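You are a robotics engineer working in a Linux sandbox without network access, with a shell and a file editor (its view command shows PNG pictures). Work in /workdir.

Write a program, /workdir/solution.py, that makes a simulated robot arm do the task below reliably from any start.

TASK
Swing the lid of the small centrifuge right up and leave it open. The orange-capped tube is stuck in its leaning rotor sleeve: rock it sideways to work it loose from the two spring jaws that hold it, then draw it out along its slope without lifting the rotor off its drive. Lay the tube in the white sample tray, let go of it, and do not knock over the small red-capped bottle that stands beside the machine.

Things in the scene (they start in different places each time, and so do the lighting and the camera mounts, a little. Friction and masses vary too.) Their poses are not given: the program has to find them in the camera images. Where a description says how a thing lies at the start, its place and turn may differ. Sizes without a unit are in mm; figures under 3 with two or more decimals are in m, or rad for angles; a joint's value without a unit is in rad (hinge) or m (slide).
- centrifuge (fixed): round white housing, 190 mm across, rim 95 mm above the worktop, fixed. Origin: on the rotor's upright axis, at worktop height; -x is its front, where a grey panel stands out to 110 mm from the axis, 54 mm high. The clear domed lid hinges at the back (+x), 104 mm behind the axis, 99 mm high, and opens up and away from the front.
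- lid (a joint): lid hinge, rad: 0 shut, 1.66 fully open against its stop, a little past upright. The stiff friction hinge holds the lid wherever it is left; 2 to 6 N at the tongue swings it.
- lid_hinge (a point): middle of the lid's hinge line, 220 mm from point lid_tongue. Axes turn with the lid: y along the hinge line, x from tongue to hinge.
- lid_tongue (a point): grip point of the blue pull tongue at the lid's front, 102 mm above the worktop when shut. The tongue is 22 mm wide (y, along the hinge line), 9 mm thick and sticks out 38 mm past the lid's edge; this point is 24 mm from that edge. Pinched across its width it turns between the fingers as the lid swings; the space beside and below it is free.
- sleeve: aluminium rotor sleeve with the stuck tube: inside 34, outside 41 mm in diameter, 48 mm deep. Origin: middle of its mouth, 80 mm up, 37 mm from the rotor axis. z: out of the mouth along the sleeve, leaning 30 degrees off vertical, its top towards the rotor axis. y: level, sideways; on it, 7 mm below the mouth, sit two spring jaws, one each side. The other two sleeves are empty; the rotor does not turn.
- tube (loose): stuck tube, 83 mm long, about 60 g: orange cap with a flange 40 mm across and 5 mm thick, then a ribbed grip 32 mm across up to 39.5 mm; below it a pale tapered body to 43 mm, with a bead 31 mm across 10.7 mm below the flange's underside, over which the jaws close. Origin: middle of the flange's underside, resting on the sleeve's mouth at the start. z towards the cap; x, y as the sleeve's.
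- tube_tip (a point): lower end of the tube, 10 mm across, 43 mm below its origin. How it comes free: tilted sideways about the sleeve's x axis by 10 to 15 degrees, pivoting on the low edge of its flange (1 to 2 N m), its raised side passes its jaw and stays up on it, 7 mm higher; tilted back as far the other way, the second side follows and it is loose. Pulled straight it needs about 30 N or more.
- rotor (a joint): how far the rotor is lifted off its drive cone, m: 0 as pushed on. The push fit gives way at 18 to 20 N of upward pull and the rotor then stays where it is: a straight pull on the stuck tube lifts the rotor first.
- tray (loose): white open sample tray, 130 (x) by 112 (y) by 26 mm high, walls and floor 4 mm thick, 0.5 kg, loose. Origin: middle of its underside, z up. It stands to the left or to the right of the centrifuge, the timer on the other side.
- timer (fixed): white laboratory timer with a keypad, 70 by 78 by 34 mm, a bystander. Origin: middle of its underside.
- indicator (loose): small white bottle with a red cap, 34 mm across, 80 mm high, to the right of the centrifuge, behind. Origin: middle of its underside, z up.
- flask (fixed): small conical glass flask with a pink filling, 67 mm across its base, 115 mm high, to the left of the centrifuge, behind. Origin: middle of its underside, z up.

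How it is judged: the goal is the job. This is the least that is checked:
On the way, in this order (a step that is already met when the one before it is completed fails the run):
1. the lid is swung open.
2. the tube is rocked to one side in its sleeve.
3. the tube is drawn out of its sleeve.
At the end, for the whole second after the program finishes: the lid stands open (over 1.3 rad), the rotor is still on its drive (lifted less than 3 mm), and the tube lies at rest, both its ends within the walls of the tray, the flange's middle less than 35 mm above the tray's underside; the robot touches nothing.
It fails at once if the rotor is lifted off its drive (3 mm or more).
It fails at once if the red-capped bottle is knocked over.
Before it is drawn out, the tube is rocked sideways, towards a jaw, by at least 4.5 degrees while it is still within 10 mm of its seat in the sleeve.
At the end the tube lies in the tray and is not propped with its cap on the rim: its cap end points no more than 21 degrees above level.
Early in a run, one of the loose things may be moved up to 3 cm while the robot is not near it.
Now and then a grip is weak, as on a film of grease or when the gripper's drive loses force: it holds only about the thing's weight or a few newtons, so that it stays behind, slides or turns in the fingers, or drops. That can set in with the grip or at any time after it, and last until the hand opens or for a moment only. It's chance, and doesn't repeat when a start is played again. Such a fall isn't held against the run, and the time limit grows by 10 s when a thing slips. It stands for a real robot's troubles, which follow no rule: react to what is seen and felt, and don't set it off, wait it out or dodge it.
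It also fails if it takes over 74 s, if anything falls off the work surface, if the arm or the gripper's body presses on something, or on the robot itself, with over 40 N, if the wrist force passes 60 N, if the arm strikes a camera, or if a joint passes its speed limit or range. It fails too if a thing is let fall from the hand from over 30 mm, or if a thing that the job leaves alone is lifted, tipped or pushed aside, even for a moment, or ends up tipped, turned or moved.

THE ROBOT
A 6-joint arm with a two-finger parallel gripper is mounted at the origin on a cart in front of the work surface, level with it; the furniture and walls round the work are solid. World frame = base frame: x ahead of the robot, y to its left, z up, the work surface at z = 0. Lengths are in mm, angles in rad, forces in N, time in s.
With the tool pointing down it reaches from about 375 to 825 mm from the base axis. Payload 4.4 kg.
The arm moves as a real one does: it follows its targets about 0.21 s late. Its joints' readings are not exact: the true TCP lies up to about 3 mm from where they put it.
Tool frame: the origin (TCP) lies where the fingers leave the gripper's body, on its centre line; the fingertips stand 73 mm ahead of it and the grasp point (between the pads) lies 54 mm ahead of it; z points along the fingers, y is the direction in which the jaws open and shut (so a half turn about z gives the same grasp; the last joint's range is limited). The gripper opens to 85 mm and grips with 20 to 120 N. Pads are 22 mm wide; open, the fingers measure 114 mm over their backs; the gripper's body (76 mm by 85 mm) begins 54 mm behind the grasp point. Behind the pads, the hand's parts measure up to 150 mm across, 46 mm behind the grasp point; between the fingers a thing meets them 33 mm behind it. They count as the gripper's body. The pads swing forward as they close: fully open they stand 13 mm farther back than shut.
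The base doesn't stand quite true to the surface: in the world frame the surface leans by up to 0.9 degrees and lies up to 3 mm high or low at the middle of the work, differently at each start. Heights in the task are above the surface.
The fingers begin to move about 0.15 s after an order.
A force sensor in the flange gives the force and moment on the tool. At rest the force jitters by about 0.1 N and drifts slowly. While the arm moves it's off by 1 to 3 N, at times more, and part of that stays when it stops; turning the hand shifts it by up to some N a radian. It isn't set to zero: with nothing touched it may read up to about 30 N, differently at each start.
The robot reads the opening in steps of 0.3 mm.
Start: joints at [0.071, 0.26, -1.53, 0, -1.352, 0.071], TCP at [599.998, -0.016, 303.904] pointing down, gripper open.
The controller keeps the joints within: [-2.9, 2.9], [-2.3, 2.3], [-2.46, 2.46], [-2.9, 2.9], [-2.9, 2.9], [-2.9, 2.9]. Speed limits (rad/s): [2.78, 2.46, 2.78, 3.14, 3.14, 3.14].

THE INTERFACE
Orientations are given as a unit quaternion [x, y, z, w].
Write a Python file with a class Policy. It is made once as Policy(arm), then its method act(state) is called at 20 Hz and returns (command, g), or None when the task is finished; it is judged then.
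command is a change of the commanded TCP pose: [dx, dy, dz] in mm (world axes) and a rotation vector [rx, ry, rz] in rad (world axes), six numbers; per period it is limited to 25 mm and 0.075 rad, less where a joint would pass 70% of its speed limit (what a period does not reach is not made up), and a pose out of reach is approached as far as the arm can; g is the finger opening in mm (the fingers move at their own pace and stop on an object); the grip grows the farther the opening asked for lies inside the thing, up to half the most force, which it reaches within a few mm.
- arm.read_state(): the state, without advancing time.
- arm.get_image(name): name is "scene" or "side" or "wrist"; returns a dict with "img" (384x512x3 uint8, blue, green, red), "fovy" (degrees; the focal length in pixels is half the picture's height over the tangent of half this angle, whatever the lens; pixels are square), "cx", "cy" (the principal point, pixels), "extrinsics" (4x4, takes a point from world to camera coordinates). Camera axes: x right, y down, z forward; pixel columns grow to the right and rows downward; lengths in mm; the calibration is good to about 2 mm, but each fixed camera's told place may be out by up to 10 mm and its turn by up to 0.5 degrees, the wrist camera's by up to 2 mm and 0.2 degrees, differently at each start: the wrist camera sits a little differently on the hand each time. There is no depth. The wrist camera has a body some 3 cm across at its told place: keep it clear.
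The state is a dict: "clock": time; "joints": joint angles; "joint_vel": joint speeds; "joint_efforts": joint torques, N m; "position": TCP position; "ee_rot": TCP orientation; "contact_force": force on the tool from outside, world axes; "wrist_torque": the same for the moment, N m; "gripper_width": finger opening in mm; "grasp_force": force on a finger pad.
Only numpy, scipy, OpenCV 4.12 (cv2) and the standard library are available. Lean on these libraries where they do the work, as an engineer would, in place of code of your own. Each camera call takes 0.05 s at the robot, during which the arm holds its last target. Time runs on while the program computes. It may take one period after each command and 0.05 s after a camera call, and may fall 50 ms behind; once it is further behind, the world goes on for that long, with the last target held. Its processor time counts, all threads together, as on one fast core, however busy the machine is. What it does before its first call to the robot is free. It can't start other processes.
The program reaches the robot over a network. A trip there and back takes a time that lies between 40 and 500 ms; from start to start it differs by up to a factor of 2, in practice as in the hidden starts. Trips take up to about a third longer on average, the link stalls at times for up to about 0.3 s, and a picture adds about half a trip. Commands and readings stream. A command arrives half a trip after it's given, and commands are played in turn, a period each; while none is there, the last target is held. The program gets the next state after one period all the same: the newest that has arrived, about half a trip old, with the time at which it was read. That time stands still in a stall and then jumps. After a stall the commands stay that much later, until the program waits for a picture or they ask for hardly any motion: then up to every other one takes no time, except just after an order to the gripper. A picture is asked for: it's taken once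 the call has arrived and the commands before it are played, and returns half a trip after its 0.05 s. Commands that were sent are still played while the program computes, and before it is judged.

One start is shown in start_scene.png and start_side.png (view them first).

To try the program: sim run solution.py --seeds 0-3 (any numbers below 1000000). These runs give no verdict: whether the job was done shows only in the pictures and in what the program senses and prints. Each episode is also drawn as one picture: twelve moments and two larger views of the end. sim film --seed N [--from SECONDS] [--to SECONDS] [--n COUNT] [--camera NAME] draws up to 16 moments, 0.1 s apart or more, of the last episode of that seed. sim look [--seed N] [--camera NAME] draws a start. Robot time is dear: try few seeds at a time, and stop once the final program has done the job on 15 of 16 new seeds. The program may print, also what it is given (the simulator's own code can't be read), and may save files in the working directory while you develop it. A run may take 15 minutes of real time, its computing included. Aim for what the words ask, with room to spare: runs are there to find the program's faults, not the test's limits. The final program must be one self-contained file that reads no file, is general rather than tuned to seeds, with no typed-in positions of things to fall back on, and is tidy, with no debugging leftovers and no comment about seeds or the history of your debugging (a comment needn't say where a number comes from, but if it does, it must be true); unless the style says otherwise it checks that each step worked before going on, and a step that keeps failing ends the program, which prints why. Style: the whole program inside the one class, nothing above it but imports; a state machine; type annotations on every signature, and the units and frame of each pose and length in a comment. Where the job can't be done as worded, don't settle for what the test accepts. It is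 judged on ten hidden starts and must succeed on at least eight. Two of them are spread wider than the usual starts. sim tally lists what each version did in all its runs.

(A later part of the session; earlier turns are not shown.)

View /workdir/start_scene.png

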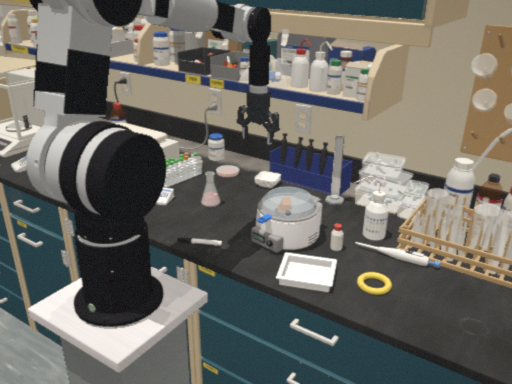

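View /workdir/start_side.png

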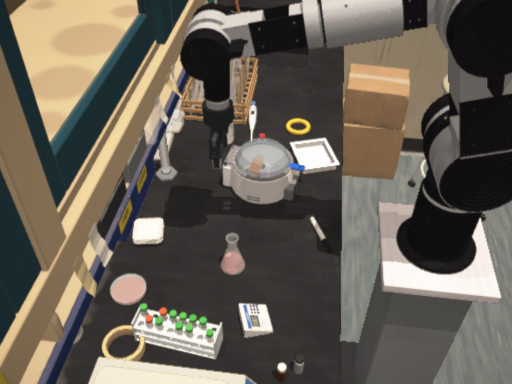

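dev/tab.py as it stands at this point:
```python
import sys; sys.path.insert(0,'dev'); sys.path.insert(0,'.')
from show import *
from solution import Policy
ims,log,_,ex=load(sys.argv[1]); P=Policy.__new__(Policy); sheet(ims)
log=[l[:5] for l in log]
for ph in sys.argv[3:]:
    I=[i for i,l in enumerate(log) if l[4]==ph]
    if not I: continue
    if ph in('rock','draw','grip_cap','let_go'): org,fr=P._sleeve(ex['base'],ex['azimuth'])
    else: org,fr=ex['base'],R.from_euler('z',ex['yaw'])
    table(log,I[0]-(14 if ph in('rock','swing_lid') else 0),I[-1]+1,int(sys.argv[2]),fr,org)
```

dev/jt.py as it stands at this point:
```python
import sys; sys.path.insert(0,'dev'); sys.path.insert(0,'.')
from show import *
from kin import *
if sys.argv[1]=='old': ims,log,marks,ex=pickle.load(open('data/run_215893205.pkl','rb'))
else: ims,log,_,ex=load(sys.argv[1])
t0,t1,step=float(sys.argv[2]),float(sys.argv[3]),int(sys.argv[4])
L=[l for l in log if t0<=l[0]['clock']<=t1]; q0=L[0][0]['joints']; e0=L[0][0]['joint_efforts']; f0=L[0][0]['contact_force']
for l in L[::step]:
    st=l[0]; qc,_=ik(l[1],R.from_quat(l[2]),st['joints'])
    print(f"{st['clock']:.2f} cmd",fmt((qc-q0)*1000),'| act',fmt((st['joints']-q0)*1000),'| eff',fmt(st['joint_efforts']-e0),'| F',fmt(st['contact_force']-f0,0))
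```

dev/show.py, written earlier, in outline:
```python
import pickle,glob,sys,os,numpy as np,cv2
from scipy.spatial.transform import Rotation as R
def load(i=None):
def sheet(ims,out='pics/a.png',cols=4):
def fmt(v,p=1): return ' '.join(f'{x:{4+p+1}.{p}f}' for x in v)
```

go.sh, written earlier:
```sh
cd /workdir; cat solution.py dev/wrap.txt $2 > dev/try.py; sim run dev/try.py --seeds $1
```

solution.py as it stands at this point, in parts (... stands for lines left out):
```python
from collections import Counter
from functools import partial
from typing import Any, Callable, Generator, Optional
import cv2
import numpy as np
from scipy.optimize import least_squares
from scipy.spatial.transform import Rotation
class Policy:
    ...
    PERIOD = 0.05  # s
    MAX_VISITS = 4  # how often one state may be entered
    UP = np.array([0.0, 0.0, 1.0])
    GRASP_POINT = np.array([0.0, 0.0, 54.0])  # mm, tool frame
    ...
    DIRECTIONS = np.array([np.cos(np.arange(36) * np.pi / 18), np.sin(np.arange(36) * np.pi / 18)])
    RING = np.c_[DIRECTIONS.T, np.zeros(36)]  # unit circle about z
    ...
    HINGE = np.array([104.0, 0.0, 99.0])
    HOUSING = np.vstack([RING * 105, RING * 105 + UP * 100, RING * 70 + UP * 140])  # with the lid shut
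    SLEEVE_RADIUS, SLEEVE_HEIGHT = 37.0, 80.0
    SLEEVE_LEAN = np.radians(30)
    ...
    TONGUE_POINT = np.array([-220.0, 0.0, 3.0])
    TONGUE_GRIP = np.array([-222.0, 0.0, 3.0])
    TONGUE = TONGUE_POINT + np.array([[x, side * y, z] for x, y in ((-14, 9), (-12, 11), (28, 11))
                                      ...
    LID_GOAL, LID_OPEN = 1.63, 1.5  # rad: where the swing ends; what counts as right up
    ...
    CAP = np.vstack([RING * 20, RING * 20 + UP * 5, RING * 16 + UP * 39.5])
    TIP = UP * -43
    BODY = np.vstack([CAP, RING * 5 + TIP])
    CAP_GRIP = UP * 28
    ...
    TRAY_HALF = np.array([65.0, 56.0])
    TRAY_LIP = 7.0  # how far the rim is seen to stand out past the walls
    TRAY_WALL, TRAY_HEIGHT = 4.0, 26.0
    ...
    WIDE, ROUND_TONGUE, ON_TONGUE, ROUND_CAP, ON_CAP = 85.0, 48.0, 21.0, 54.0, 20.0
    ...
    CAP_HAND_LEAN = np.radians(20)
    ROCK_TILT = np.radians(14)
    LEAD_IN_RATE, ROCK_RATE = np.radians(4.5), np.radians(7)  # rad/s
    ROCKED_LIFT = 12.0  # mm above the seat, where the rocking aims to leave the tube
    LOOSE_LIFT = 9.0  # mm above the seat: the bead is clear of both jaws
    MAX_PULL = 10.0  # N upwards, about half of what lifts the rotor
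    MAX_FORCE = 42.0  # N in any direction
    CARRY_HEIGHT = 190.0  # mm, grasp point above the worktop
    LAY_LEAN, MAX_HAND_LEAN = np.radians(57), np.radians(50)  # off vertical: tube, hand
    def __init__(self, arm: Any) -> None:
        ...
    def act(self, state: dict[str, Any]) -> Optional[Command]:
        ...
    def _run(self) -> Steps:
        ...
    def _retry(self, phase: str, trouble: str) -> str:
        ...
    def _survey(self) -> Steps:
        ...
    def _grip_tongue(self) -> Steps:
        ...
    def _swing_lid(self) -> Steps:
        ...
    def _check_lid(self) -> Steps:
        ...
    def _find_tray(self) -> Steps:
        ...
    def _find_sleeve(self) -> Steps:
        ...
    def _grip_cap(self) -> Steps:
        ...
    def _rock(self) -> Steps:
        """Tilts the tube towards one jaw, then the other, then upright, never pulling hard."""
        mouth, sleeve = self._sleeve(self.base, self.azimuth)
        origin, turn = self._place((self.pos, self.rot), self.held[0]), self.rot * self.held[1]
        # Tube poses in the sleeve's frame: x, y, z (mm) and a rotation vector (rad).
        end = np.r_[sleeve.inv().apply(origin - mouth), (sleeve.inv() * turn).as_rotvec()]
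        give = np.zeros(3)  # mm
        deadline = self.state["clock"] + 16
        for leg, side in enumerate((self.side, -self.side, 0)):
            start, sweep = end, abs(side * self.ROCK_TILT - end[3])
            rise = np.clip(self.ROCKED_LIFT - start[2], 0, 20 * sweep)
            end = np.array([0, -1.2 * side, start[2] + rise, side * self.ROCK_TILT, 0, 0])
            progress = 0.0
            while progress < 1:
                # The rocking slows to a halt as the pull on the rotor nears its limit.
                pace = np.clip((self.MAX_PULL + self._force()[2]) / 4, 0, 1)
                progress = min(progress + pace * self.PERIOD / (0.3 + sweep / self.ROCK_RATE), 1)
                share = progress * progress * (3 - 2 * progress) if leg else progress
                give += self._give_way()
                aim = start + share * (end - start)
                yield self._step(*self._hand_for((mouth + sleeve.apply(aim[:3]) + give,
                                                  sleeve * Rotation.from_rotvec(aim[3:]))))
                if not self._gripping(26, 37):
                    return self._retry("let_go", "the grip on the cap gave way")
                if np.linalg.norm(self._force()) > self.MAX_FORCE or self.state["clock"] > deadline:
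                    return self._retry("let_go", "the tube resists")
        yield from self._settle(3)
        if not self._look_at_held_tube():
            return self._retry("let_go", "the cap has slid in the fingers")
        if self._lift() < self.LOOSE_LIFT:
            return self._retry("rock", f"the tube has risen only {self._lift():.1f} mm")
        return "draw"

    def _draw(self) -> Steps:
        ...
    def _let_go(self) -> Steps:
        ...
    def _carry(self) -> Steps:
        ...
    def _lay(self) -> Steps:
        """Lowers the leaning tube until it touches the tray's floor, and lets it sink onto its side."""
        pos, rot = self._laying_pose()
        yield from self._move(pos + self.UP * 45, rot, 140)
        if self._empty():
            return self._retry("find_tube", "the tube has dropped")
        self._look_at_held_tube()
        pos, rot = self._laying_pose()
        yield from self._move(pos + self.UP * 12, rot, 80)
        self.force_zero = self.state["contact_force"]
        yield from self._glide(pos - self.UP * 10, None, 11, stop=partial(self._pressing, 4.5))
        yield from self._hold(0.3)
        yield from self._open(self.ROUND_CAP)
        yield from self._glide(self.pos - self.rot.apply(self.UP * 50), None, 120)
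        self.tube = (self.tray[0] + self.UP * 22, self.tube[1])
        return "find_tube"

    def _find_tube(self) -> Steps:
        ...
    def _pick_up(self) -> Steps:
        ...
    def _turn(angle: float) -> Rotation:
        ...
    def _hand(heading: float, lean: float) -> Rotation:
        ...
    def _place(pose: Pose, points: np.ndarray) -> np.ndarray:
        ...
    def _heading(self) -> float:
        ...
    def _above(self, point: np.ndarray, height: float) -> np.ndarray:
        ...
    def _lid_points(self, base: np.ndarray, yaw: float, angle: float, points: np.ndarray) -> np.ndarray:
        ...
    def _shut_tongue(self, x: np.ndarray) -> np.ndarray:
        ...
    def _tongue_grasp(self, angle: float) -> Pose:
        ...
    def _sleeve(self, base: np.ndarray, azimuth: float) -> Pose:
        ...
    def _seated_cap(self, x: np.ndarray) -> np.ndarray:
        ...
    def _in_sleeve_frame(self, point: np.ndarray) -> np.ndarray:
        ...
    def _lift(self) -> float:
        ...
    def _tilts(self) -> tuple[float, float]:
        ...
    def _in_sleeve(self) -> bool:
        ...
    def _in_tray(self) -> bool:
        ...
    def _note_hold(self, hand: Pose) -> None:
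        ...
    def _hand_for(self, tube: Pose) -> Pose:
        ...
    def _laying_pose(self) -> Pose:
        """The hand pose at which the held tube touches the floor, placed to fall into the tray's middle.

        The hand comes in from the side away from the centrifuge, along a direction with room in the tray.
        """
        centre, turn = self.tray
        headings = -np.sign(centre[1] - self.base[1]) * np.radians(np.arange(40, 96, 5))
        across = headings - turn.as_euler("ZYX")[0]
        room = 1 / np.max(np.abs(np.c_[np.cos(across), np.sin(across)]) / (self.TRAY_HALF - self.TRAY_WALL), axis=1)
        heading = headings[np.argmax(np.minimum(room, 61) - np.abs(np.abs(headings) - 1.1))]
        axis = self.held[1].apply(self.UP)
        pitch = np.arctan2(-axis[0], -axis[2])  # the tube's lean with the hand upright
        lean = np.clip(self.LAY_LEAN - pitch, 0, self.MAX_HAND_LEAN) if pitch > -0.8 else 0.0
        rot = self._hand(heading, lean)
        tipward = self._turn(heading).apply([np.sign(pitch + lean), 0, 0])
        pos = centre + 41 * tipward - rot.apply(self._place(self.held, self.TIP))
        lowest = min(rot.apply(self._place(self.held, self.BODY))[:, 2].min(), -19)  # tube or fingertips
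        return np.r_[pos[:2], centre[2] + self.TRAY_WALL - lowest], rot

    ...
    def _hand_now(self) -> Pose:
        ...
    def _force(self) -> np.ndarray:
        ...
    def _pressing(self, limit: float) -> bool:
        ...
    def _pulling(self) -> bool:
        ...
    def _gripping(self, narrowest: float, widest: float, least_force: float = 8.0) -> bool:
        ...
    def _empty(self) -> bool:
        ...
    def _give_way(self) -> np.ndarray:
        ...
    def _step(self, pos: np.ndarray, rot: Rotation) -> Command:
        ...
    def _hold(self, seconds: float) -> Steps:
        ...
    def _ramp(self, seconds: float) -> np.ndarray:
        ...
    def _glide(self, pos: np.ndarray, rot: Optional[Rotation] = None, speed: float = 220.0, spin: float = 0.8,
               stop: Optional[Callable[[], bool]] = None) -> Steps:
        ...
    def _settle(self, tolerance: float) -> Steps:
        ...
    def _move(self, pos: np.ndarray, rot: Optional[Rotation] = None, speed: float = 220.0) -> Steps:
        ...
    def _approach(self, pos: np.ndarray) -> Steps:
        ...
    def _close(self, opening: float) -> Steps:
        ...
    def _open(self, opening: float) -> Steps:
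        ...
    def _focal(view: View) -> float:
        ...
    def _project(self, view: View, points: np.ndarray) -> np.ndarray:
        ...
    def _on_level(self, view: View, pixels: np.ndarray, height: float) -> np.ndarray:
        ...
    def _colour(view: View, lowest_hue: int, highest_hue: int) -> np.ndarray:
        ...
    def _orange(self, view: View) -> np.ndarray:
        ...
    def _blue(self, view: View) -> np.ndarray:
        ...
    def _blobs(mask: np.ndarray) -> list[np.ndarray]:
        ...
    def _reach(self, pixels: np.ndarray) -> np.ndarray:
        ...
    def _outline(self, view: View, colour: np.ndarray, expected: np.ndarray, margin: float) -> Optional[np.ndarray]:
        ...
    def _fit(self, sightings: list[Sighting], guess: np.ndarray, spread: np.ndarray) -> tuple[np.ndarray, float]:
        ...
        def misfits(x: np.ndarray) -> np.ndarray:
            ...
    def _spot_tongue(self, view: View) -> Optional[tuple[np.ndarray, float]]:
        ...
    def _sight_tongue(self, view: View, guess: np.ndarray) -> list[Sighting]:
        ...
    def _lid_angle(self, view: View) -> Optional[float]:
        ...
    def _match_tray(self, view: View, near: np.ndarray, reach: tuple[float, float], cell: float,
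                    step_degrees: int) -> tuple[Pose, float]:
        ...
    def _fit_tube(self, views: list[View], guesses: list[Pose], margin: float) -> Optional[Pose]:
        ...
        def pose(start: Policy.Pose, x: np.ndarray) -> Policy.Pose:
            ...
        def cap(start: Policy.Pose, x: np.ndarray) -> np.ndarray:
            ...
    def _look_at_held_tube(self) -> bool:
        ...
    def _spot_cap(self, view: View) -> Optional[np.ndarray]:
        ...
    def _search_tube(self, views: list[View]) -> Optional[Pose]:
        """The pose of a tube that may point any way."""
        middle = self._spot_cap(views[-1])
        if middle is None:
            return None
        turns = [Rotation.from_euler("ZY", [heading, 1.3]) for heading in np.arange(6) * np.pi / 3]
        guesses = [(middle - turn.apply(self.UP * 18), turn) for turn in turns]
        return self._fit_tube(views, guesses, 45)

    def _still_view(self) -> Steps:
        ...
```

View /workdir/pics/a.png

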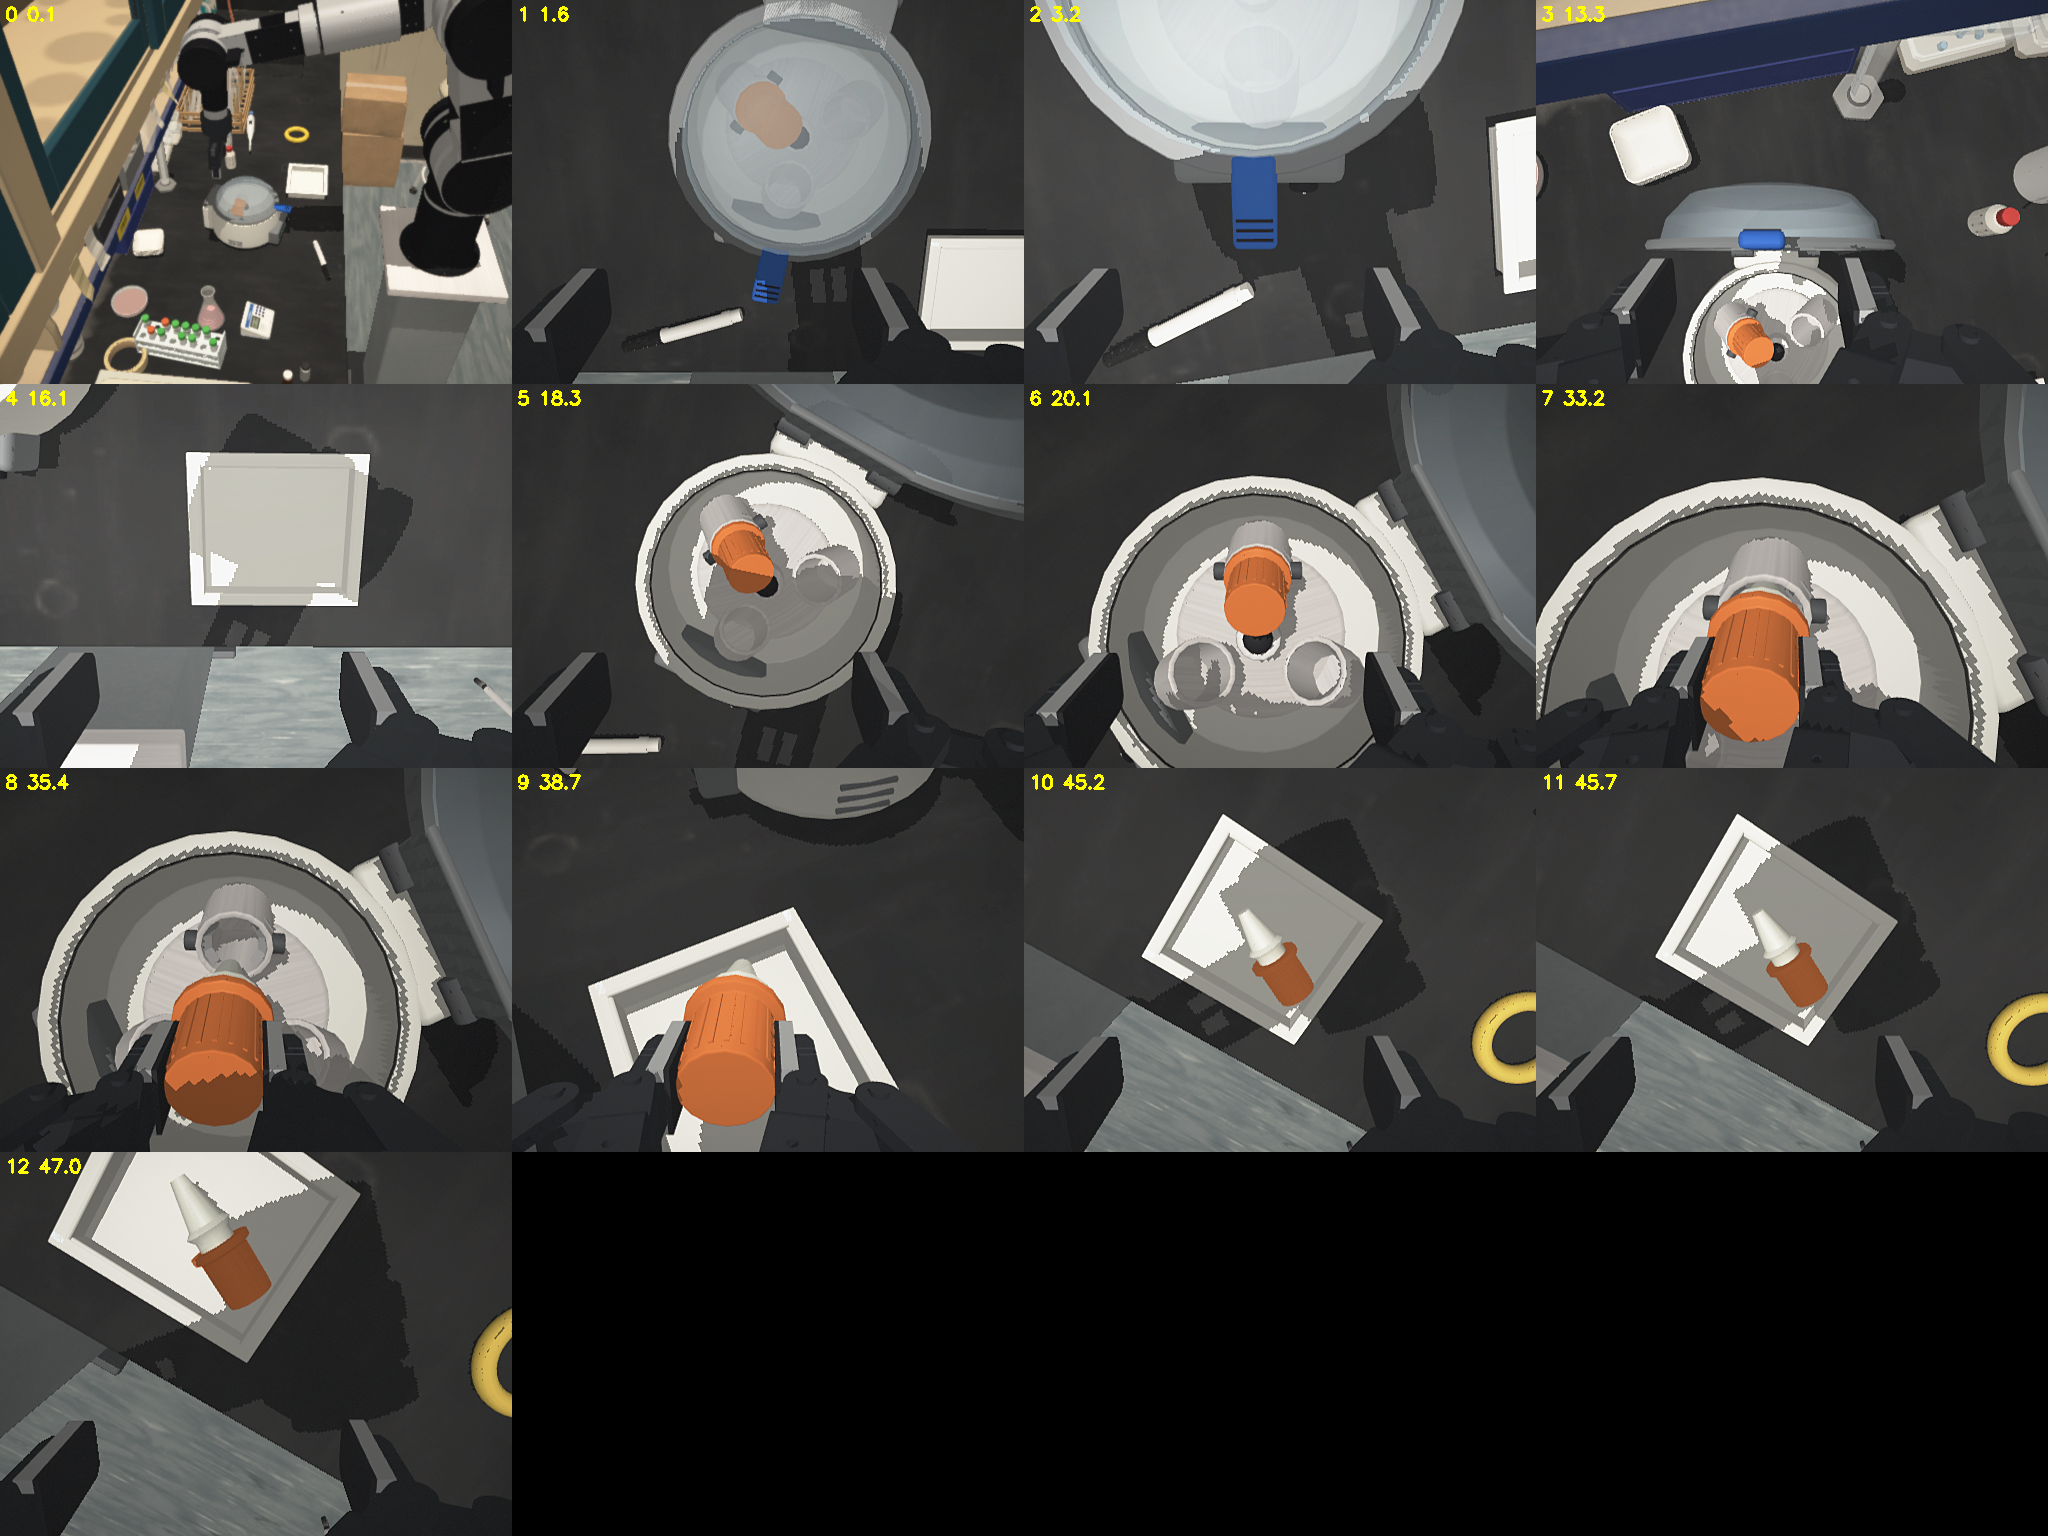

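```bash
cd /workdir; python3 - <<'E'
s=open('solution.py').read()
s=s.replace("0, 20 * sweep)","0, 17 * sweep)").replace("centre + 41 * tipward","centre + (49 if abs(pitch + lean) < 1.3 else 41) * tipward")
s=s.replace("None, 11, stop","None, 8, stop")
s=s.replace("[heading, 1.3]) for heading in np.arange(6) * np.pi / 3]","[heading, 1.5]) for heading in np.arange(8) * np.pi / 4]")
open('solution.py','w').write(s)
E
time bash dev/go.sh 1-4
```

```text
seed 1: ran (49.77 s, 0.28 s of it while the program computed)
  peaks (forces smoothed over 0.04 s; joint_speed as a share of its limit): {'wrist_N': 30.72, 'joint_speed': 0.7}
  printed:
    log 216898070
      [2.5] survey [576.06  81.72  -3.85] yaw 10.1 az 62.6 [0.5, 0.63]
      [5.2] grip_tongue  
      [10.8] swing_lid |F|max 31 Fz -25.5..8.2  
      [13.3] check_lid lid 1.62 [('tray', [415.0, 282.0], 60, 0.73)]
      [15.1] find_tray  [('tray', [437.0, 274.0], 63, 0.91)]
      [18.9] find_sleeve [575.23  80.67  -8.1 ] yaw 10.1 az 64.7 [0.23]
      [22.5] grip_cap |F|max 2 Fz -0.6..1.3 held [ 0. -0. -0.] pitch 10 
      [31.6] rock |F|max 23 Fz -3.9..21.5 tube@sleeve [ 1.78  1.13 13.93] tilt -0.7 held [-0.86 -1.66  0.57] pitch 12 [0.33, 0.33, 0.33]
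      [33.6] draw |F|max 2 Fz -1.3..0.5 tube@sleeve [ 1.4  -1.43 57.29] tilt -0.8 held [-1.71 -1.81  1.87] pitch 14 [0.28, 0.29, 0.27]
      [37.0] carry  
      [44.9] lay |F|max 15 Fz -2.3..15.3 held [-1.4  -1.44  1.42] pitch 12 [0.29, 0.3, 0.28]
    Done at 48.2 s: the lid is open and the tube lies in the tray.
      [48.2] find_tube tip [-24.46 -30.27  29.08] top [26.06 34.38 20.45] elev -6.0 [2.31, 2.31, 0.58, 0.58, 2.26, 2.26, 2.34, 2.33]
seed 2: ran (47.43 s, 0.27 s of it while the program computed)
  peaks (forces smoothed over 0.04 s; joint_speed as a share of its limit): {'wrist_N': 34.85, 'joint_speed': 0.55}
  printed:
    log 216897899
      [2.7] survey [560.44 -19.55  -6.06] yaw -9.9 az 32.0 [0.32, 0.37]
      [5.4] grip_tongue  
      [11.1] swing_lid |F|max 37 Fz -19.7..16.1  
      [13.6] check_lid lid 1.60 [('tray', [465.0, -205.0], 140, 0.66)]
      [15.3] find_tray  [('tray', [475.0, -207.0], 54, 0.94)]
      [19.2] find_sleeve [561.53 -19.35  -5.77] yaw -9.9 az 33.5 [0.42]
      [23.0] grip_cap |F|max 3 Fz -0.7..2.4 held [ 0.  0. -0.] pitch 10 
      [32.3] rock |F|max 27 Fz -6.2..20.2 tube@sleeve [ 0.97  1.11 11.8 ] tilt -0.9 held [-2.04 -0.07  2.41] pitch 14 [0.28, 0.28, 0.28]
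      [34.5] draw |F|max 2 Fz -2.2..-0.8 tube@sleeve [ 0.86 -0.35 58.1 ] tilt 0.0 held [-1.3   0.05  2.07] pitch 13 [0.33, 0.34, 0.33]
      [36.1] carry  
      [42.3] lay |F|max 16 Fz -1.9..15.9 held [-1.46 -0.32  1.98] pitch 13 [0.25, 0.25, 0.25]
    Done at 45.8 s: the lid is open and the tube lies in the tray.
      [45.8] find_tube tip [39.21  6.25 27.61] top [-41.79  -6.65  18.7 ] elev -6.2 [2.12, 2.29, 2.3, 2.12, 2.14, 0.57, 0.56, 2.12]
seed 3: ran (51.58 s, 0.28 s of it while the program computed)
  peaks (forces smoothed over 0.04 s; joint_speed as a share of its limit): {'wrist_N': 29.14, 'joint_speed': 0.7}
  printed:
    log 216898158
      [3.1] survey [ 519.25 -151.88   -8.46] yaw 1.7 az 47.4 [0.24, 0.44]
      [6.0] grip_tongue  
      [11.6] swing_lid |F|max 30 Fz -10.7..14.6  
      [14.2] check_lid lid 1.59 [('tray', [455.0, 238.0], 100, 0.72)]
      [16.7] find_tray  [('tray', [483.0, 240.0], 12, 0.85)]
      [21.1] find_sleeve [ 518.78 -151.64   -6.73] yaw 1.7 az 47.0 [0.36]
      [24.9] grip_cap |F|max 3 Fz -0.3..3.3 held [ 0. -0.  0.] pitch 10 
      [33.9] rock |F|max 21 Fz -3.1..16.5 tube@sleeve [ 1.94  1.02 11.93] tilt -0.7 held [-2.29 -0.26  2.58] pitch 15 [0.31, 0.31, 0.3]
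      [36.0] draw |F|max 2 Fz -1.9..-0.2 tube@sleeve [ 0.54 -0.17 57.75] tilt 0.1 held [-1.83 -0.13  2.51] pitch 14 [0.34, 0.35, 0.34]
      [38.6] carry  
      [46.6] lay |F|max 19 Fz -1.6..18.5 held [-1.7   0.28  2.47] pitch 14 [0.31, 0.31, 0.31]
    Done at 50.0 s: the lid is open and the tube lies in the tray.
      [50.0] find_tube tip [ 21.64 -32.36  31.15] top [-22.52  36.91  23.65] elev -5.2 [2.19, 2.25, 0.54, 0.54, 0.54, 2.24, 2.29, 2.26]
seed 4: ran (52.33 s, 0.2 s of it while the program computed)
  peaks (forces smoothed over 0.04 s; joint_speed as a share of its limit): {'wrist_N': 35.31, 'joint_speed': 0.7}
  printed:
    log 216898864
      [2.6] survey [561.1  -42.87  -5.16] yaw -9.6 az 34.2 [0.5, 0.51]
      [5.4] grip_tongue  
      [11.1] swing_lid |F|max 36 Fz -24.1..7.9  
      [13.6] check_lid lid 1.61 [('tray', [360.0, 302.0], 130, 0.68)]
      [15.9] find_tray  [('tray', [374.0, 292.0], 132, 0.87)]
      [20.4] find_sleeve [562.25 -42.86  -5.68] yaw -9.6 az 36.9 [0.64]
      [24.2] grip_cap |F|max 2 Fz -1.2..1.7 held [0. 0. 0.] pitch 10 
      [33.1] rock |F|max 40 Fz -5.5..36.4 tube@sleeve [ 1.57  1.47 13.24] tilt -0.8 held [-0.19 -0.21  0.66] pitch 10 [0.29, 0.3, 0.29]
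      [35.5] draw |F|max 3 Fz -2.5..-0.5 tube@sleeve [ 0.65 -0.22 57.86] tilt 0.1 held [ 0.17 -0.08  0.52] pitch 10 [0.25, 0.25, 0.25]
      [38.3] carry  
      [46.0] lay |F|max 18 Fz -2.7..17.3 held [-0.17 -0.06  1.27] pitch 11 [0.27, 0.27, 0.27]
    Done at 50.8 s: the lid is open and the tube lies in the tray.
      [50.8] find_tube tip [-37.83  13.37  29.55] top [ 40.79 -10.52  22.26] elev -5.1 [2.3, 2.3, 0.64, 0.64, 2.22, 2.23, 2.36, 2.3]
seed 1 drawn, picture: /workdir/pics/film_9_1.png
seed 2 drawn, picture: /workdir/pics/film_9_2.png
seed 3 drawn, picture: /workdir/pics/film_9_3.png
seed 4 drawn, picture: /workdir/pics/film_9_4.png
4 run

real	2m28.116s
user	0m0.065s
sys	0m0.146s
```

View /workdir/pics/film_9_4.png

```bash
cd /workdir; python3 dev/tab.py 216898864 3 rock | head -42;  python3 dev/jt.py 216898864 35.5 42 6 | cut -c1-110; python3 - <<'E'
import sys; sys.path.insert(0,'dev')
from show import *
for i in '216898070 216897899 216898158 216898864'.split():
    ims,log,_,ex=load(i); q=np.array([l[0]['joints'] for l in log]); print(np.round(q.min(0),2).tolist(),np.round(q.max(0),2).tolist())
E
```

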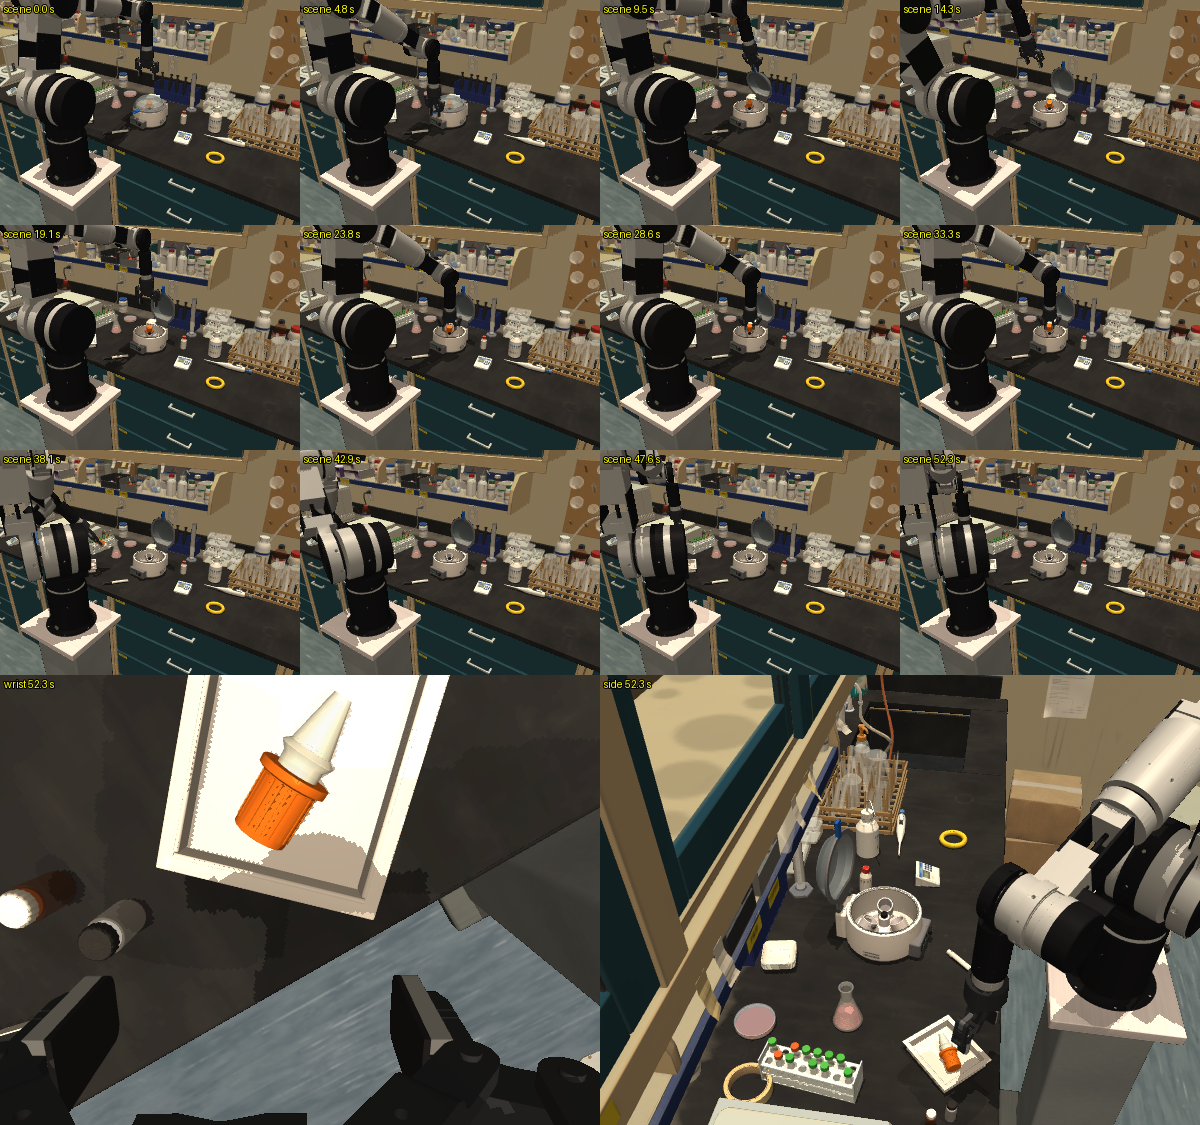

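```text
23.48 cmd   -0.0    0.4   27.7   0.0 | err    2.9    1.2   -0.8 rot   -1.6   -0.2    0.2 | F    0.2   -0.1    0.1 M    0.00    0.00    0.00 | w 54.1 g 0 grip_cap
23.63 cmd   -0.0    0.0   28.0   0.7 | err    0.8    0.7   -0.8 rot   -0.9   -0.1    0.0 | F    0.1    0.1   -0.9 M   -0.00   -0.01    0.01 | w 54.1 g 0 grip_cap
23.77 cmd   -0.0   -0.3   28.2   1.4 | err    0.5    0.6   -0.5 rot   -0.3   -0.1    0.0 | F    0.3   -0.0   -0.1 M   -0.01    0.01    0.01 | w 54.1 g 0 grip_cap
23.93 cmd   -0.0   -0.6   28.4   2.0 | err    0.7    0.4   -0.0 rot    0.4   -0.1    0.0 | F    0.1    0.4   -0.1 M   -0.00    0.00    0.01 | w 54.1 g 0 grip_cap
24.08 cmd   -0.0   -1.0   28.7   2.7 | err    0.6    0.5   -0.0 rot    1.2   -0.1    0.0 | F    0.3    0.2   -0.0 M   -0.02    0.01    0.03 | w 45.6 g 0 grip_cap
24.23 cmd    0.0   -1.3   29.2   3.5 | err    0.5    0.6   -0.2 rot    1.8   -0.0    0.0 | F   -0.1    6.3   16.6 M    0.92    0.53   -0.16 | w 30.8 g 60 rock
24.38 cmd    0.0   -1.8   29.6   4.4 | err    0.7    0.8   -0.3 rot    2.5   -0.1    0.0 | F    1.9    4.1   11.0 M    0.54   -0.03   -0.07 | w 30.6 g 61 rock
24.53 cmd    0.1   -2.3   29.9   5.3 | err    0.8    1.0   -0.2 rot    3.3   -0.1    0.0 | F    1.7    1.5    0.2 M   -0.04   -0.36   -0.02 | w 30.6 g 61 rock
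24.68 cmd    0.1   -2.8   30.1   6.2 | err    0.8    0.9   -0.3 rot    4.2   -0.1   -0.0 | F    4.3    1.7   -2.8 M   -0.28   -0.79   -0.03 | w 30.6 g 62 rock
24.82 cmd    0.1   -3.3   30.3   7.1 | err    0.7    0.9   -0.2 rot    5.0   -0.1   -0.0 | F    5.1    2.2   -2.0 M   -0.15   -1.02   -0.06 | w 30.6 g 62 rock
24.98 cmd    0.1   -3.8   30.5   8.0 | err    0.6    1.0   -0.2 rot    6.0   -0.1   -0.0 | F    4.6    2.3   -2.1 M   -0.19   -1.04   -0.08 | w 30.6 g 62 rock
25.13 cmd    0.2   -4.2   30.7   8.9 | err    0.6    1.0   -0.2 rot    6.9   -0.1   -0.0 | F    5.3    2.5   -2.1 M   -0.24   -0.98   -0.08 | w 30.6 g 62 rock
25.27 cmd    0.2   -4.7   30.9   9.8 | err    0.6    0.9   -0.1 rot    7.7   -0.1   -0.0 | F    4.4    2.5   -2.1 M   -0.38   -1.00   -0.07 | w 30.6 g 62 rock
25.43 cmd    0.3   -5.2   31.1  10.7 | err    0.5    0.8   -0.1 rot    8.6   -0.1   -0.0 | F    4.2    1.5   -2.7 M   -0.54   -0.99   -0.06 | w 30.6 g 62 rock
25.58 cmd    0.3   -5.7   31.2  11.5 | err    0.5    0.8    0.0 rot    9.5   -0.1   -0.0 | F    5.0    0.2   -1.4 M   -0.60   -0.97   -0.03 | w 30.6 g 62 rock
25.73 cmd    0.3   -6.3   31.5  12.4 | err    0.6    0.7    0.3 rot   10.4   -0.1    0.0 | F    3.3   -0.8    3.1 M    0.07   -0.55    0.04 | w 30.6 g 62 rock
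25.88 cmd    0.4   -6.8   31.7  13.3 | err    0.5    0.7    0.2 rot   11.3   -0.1    0.0 | F    4.9   -0.9    5.0 M    0.05   -0.79   -0.01 | w 30.6 g 62 rock
26.02 cmd    0.4   -7.3   31.9  14.2 | err    0.5    0.8    0.2 rot   12.1   -0.1    0.0 | F    4.6    0.2    4.3 M    0.18   -0.75   -0.05 | w 30.6 g 62 rock
26.18 cmd    0.5   -7.6   32.1  14.7 | err    0.5    0.7    0.2 rot   13.1   -0.1    0.0 | F    4.8   -0.5    3.6 M    0.19   -0.77   -0.04 | w 30.6 g 62 rock
26.33 cmd    0.5   -7.5   32.2  14.6 | err    0.5    0.1    0.3 rot   14.0   -0.1    0.0 | F    3.6    1.1    3.5 M    0.33   -0.75   -0.07 | w 30.6 g 62 rock
26.48 cmd    0.6   -7.3   32.6  14.2 | err    0.3   -0.6   -0.2 rot   14.6   -0.0   -0.0 | F    6.2    4.4   15.1 M    1.33   -0.85   -0.26 | w 30.6 g 63 rock
26.62 cmd    0.7   -7.0   33.0  13.7 | err    0.1   -0.9   -0.6 rot   14.7   -0.0   -0.1 | F    6.0    4.0   14.0 M    1.24   -0.80   -0.24 | w 30.6 g 63 rock
26.77 cmd    0.9   -6.6   33.6  13.0 | err    0.0   -1.4   -1.1 rot   14.7   -0.0   -0.1 | F    5.7    4.1   13.3 M    1.24   -0.79   -0.23 | w 30.6 g 63 rock
26.93 cmd    0.9   -6.0   33.8  12.2 | err    0.0   -2.1   -1.1 rot   14.4   -0.1   -0.3 | F    3.9   12.1   -6.3 M    2.08   -0.93   -0.34 | w 30.6 g 62 rock
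27.07 cmd    1.0   -5.3   34.1  11.2 | err    0.1   -2.3   -1.3 rot   13.8   -0.2   -0.5 | F    0.0    7.6   -4.5 M    1.22   -0.05   -0.02 | w 30.6 g 62 rock
27.23 cmd    1.1   -4.5   34.4  10.2 | err    0.0   -2.3   -1.0 rot   13.0   -0.2   -0.6 | F    0.6    9.0   -6.5 M    1.59   -0.15   -0.10 | w 30.6 g 62 rock
27.38 cmd    1.1   -3.7   34.7   9.0 | err    0.0   -2.5   -1.0 rot   12.1   -0.2   -0.5 | F    0.2    8.2   -5.9 M    1.54   -0.08   -0.07 | w 30.6 g 62 rock
27.52 cmd    1.2   -2.9   35.0   7.8 | err    0.0   -2.7   -1.1 rot   11.1   -0.2   -0.6 | F   -0.2    7.4   -5.3 M    1.52   -0.03   -0.06 | w 30.6 g 62 rock
27.68 cmd    1.2   -2.1   35.4   6.4 | err    0.0   -2.8   -1.1 rot    9.9   -0.1   -0.6 | F   -0.5    6.7   -4.8 M    1.52    0.01   -0.06 | w 30.6 g 62 rock
27.82 cmd    1.2   -1.2   35.7   5.1 | err    0.1   -2.9   -1.1 rot    8.8   -0.1   -0.6 | F   -0.4    6.8   -4.4 M    1.54    0.02   -0.07 | w 30.6 g 62 rock
27.98 cmd    1.2   -0.2   36.3   3.6 | err    0.0   -3.0   -1.3 rot    7.4   -0.1   -0.6 | F    0.7   15.2   22.9 M    3.16    0.45   -0.33 | w 30.6 g 66 rock
28.12 cmd    1.2    0.8   37.0   2.2 | err    0.2   -3.3   -1.1 rot    6.2   -0.1   -0.6 | F   -1.6   12.4   12.5 M    2.63    0.69   -0.25 | w 30.6 g 64 rock
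28.27 cmd    1.1    1.8   37.5   0.7 | err    0.3   -3.7   -1.2 rot    4.7   -0.0   -0.6 | F   -0.7    7.6    7.3 M    1.68    0.47   -0.15 | w 30.6 g 64 rock
28.43 cmd    1.1    2.7   38.0  -0.7 | err    0.4   -4.3   -1.1 rot    3.0   -0.1   -0.6 | F   -0.0    2.0    2.1 M    0.45    0.19   -0.01 | w 30.6 g 63 rock
28.58 cmd    1.1    3.5   38.3  -2.2 | err    0.1   -4.5   -1.1 rot    1.3   -0.0   -0.4 | F   -0.3   -0.0   -0.8 M   -0.05    0.05    0.04 | w 30.6 g 63 rock
28.73 cmd    1.1    4.3   38.7  -3.6 | err    0.0   -2.6   -0.6 rot   -0.2   -0.0   -0.2 | F   -0.2   -0.4   -0.5 M   -0.00    0.05    0.01 | w 30.6 g 63 rock
28.88 cmd    1.1    5.1   39.0  -5.0 | err    1.0   -2.2    0.1 rot   -1.7   -0.1   -0.0 | F   -0.8   -0.1   -0.6 M    0.01    0.19   -0.01 | w 30.6 g 63 rock
29.02 cmd    1.1    5.9   39.3  -6.3 | err    0.8   -2.1   -0.1 rot   -3.2   -0.1   -0.0 | F    0.3    0.3   -1.0 M    0.03    0.02   -0.02 | w 30.6 g 63 rock
29.18 cmd    1.1    6.6   39.6  -7.5 | err    0.2   -1.7   -0.5 rot   -4.6   -0.0   -0.0 | F   -0.1   -0.2   -0.8 M    0.04    0.04   -0.03 | w 30.6 g 63 rock
29.32 cmd    1.1    7.2   39.8  -8.7 | err    0.2   -1.7   -0.3 rot   -5.9   -0.0   -0.0 | F   -0.7   -0.5   -0.6 M    0.04    0.03   -0.04 | w 30.6 g 63 rock
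29.48 cmd    1.1    7.9   40.0  -9.8 | err    0.5   -1.6   -0.0 rot   -7.2   -0.0   -0.0 | F   -0.0   -0.0   -0.8 M    0.07    0.04   -0.07 | w 30.6 g 63 rock
29.63 cmd    1.1    8.4   40.2 -10.7 | err    0.4   -1.5    0.0 rot   -8.4   -0.0   -0.0 | F   -0.3    0.3   -1.1 M    0.07    0.04   -0.08 | w 30.6 g 63 rock
35.51 cmd    0.3  -10.4    4.0   -4.4  -13.2    6.4 | act    0.0    0.0    0.0    0.0    0.0    0.0 | eff    0
35.80 cmd    2.0  -47.3   24.2  -17.7  -65.9   31.9 | act   -0.1   -7.2   -0.2   -3.7  -15.5    4.3 | eff    1
36.10 cmd   61.5 -128.9  -68.3  -55.9   13.5  189.5 | act   -0.1  -50.7   21.3  -15.9  -57.5   31.6 | eff   46
36.40 cmd  236.1 -289.7 -253.2 -234.3  165.1  649.2 | act   45.2 -108.0  -40.2  -50.6   -6.7  168.9 | eff   71
36.71 cmd  544.3 -416.3 -440.6 -688.6  230.5 1523.1 | act  204.7 -264.8 -215.4 -213.3  133.6  595.0 | eff   71
37.00 cmd  887.1 -337.1 -463.8 -1054.9   42.8 2397.5 | act  426.5 -388.8 -372.6 -518.4  211.6 1205.0 | eff   5
37.27 cmd 1140.9  -90.9 -300.8 -1090.9 -221.6 2942.6 | act  635.9 -413.7 -449.3 -810.0  183.1 1789.1 | eff   6
37.61 cmd 1269.0  148.9  -77.4 -1006.7 -435.2 3256.6 | act  871.1 -333.9 -456.0 -1026.0   48.5 2350.5 | eff   
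37.91 cmd 1320.3  309.8  103.3 -928.2 -578.4 3434.1 | act 1039.1 -203.0 -368.2 -1079.9 -121.7 2746.2 | eff   3
38.21 cmd 1333.5  368.2  174.7 -897.1 -631.7 3496.6 | act 1189.3   21.0 -196.2 -1054.5 -314.3 3080.7 | eff   2
38.51 cmd 1333.5  409.8  168.4 -898.4 -591.5 3522.6 | act 1254.1  159.1  -60.3 -1004.5 -434.9 3254.6 | eff   3
38.80 cmd 1333.2  479.6  166.1 -902.4 -530.9 3562.0 | act 1270.0  202.0  -22.2 -984.1 -463.1 3306.8 | eff   38
39.10 cmd 1333.2  493.7  166.7 -903.4 -519.7 3569.4 | act 1271.8  267.0  -22.2 -983.9 -412.7 3353.3 | eff   40
39.41 cmd 1333.2  493.7  166.7 -903.4 -519.7 3569.4 | act 1271.8  336.9  -30.7 -999.3 -361.8 3393.0 | eff   37
39.71 cmd 1333.2  493.7  166.7 -903.4 -519.7 3569.4 | act 1271.8  339.3  -31.2 -1002.3 -353.8 3399.2 | eff   3
39.99 cmd 1333.2  493.7  166.7 -903.4 -519.7 3569.4 | act 1271.8  339.4  -31.2 -1002.6 -353.2 3399.6 | eff   3
40.19 cmd 1333.2  493.7  166.7 -903.4 -519.7 3569.4 | act 1271.8  339.4  -31.3 -1002.7 -353.2 3399.7 | eff   3
40.61 cmd 1333.2  493.7  166.7 -903.4 -519.7 3569.4 | act 1271.8  339.1  -31.2 -1002.7 -353.1 3399.7 | eff   2
40.90 cmd 1287.7  372.0   10.1 -981.3 -389.5 3437.8 | act 1271.8  337.8  -32.4 -1002.7 -353.1 3399.7 | eff   2
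41.20 cmd 1331.8  489.4  160.9 -906.2 -515.1 3564.8 | act 1279.7  348.0  -17.3 -993.5 -374.9 3429.2 | eff   58
41.50 cmd 1333.2  493.7  166.7 -903.4 -519.7 3569.4 | act 1322.4  463.0  125.0 -928.0 -482.2 3537.6 | eff   29
41.81 cmd 1333.2  493.7  166.7 -903.4 -519.7 3569.4 | act 1331.5  493.4  159.8 -906.0 -516.0 3567.3 | eff   40
[-0.01, -0.29, -2.29, -0.76, -1.39, -1.4] [1.09, 0.65, -1.53, 0.44, -0.61, 2.53]
[-0.87, -0.35, -2.18, -0.12, -1.44, -2.33] [0.13, 0.59, -1.53, 0.74, -0.54, 0.33]
[-0.43, -0.38, -2.41, -0.93, -1.37, -1.51] [1.04, 0.48, -1.53, 0.42, -0.65, 2.4]
[-0.24, -0.35, -2.41, -0.76, -1.45, -1.2] [1.21, 0.64, -1.53, 0.48, -0.54, 2.61]
Exception ignored on flushing sys.stdout:
BrokenPipeError: [Errno 32] Broken pipe
```

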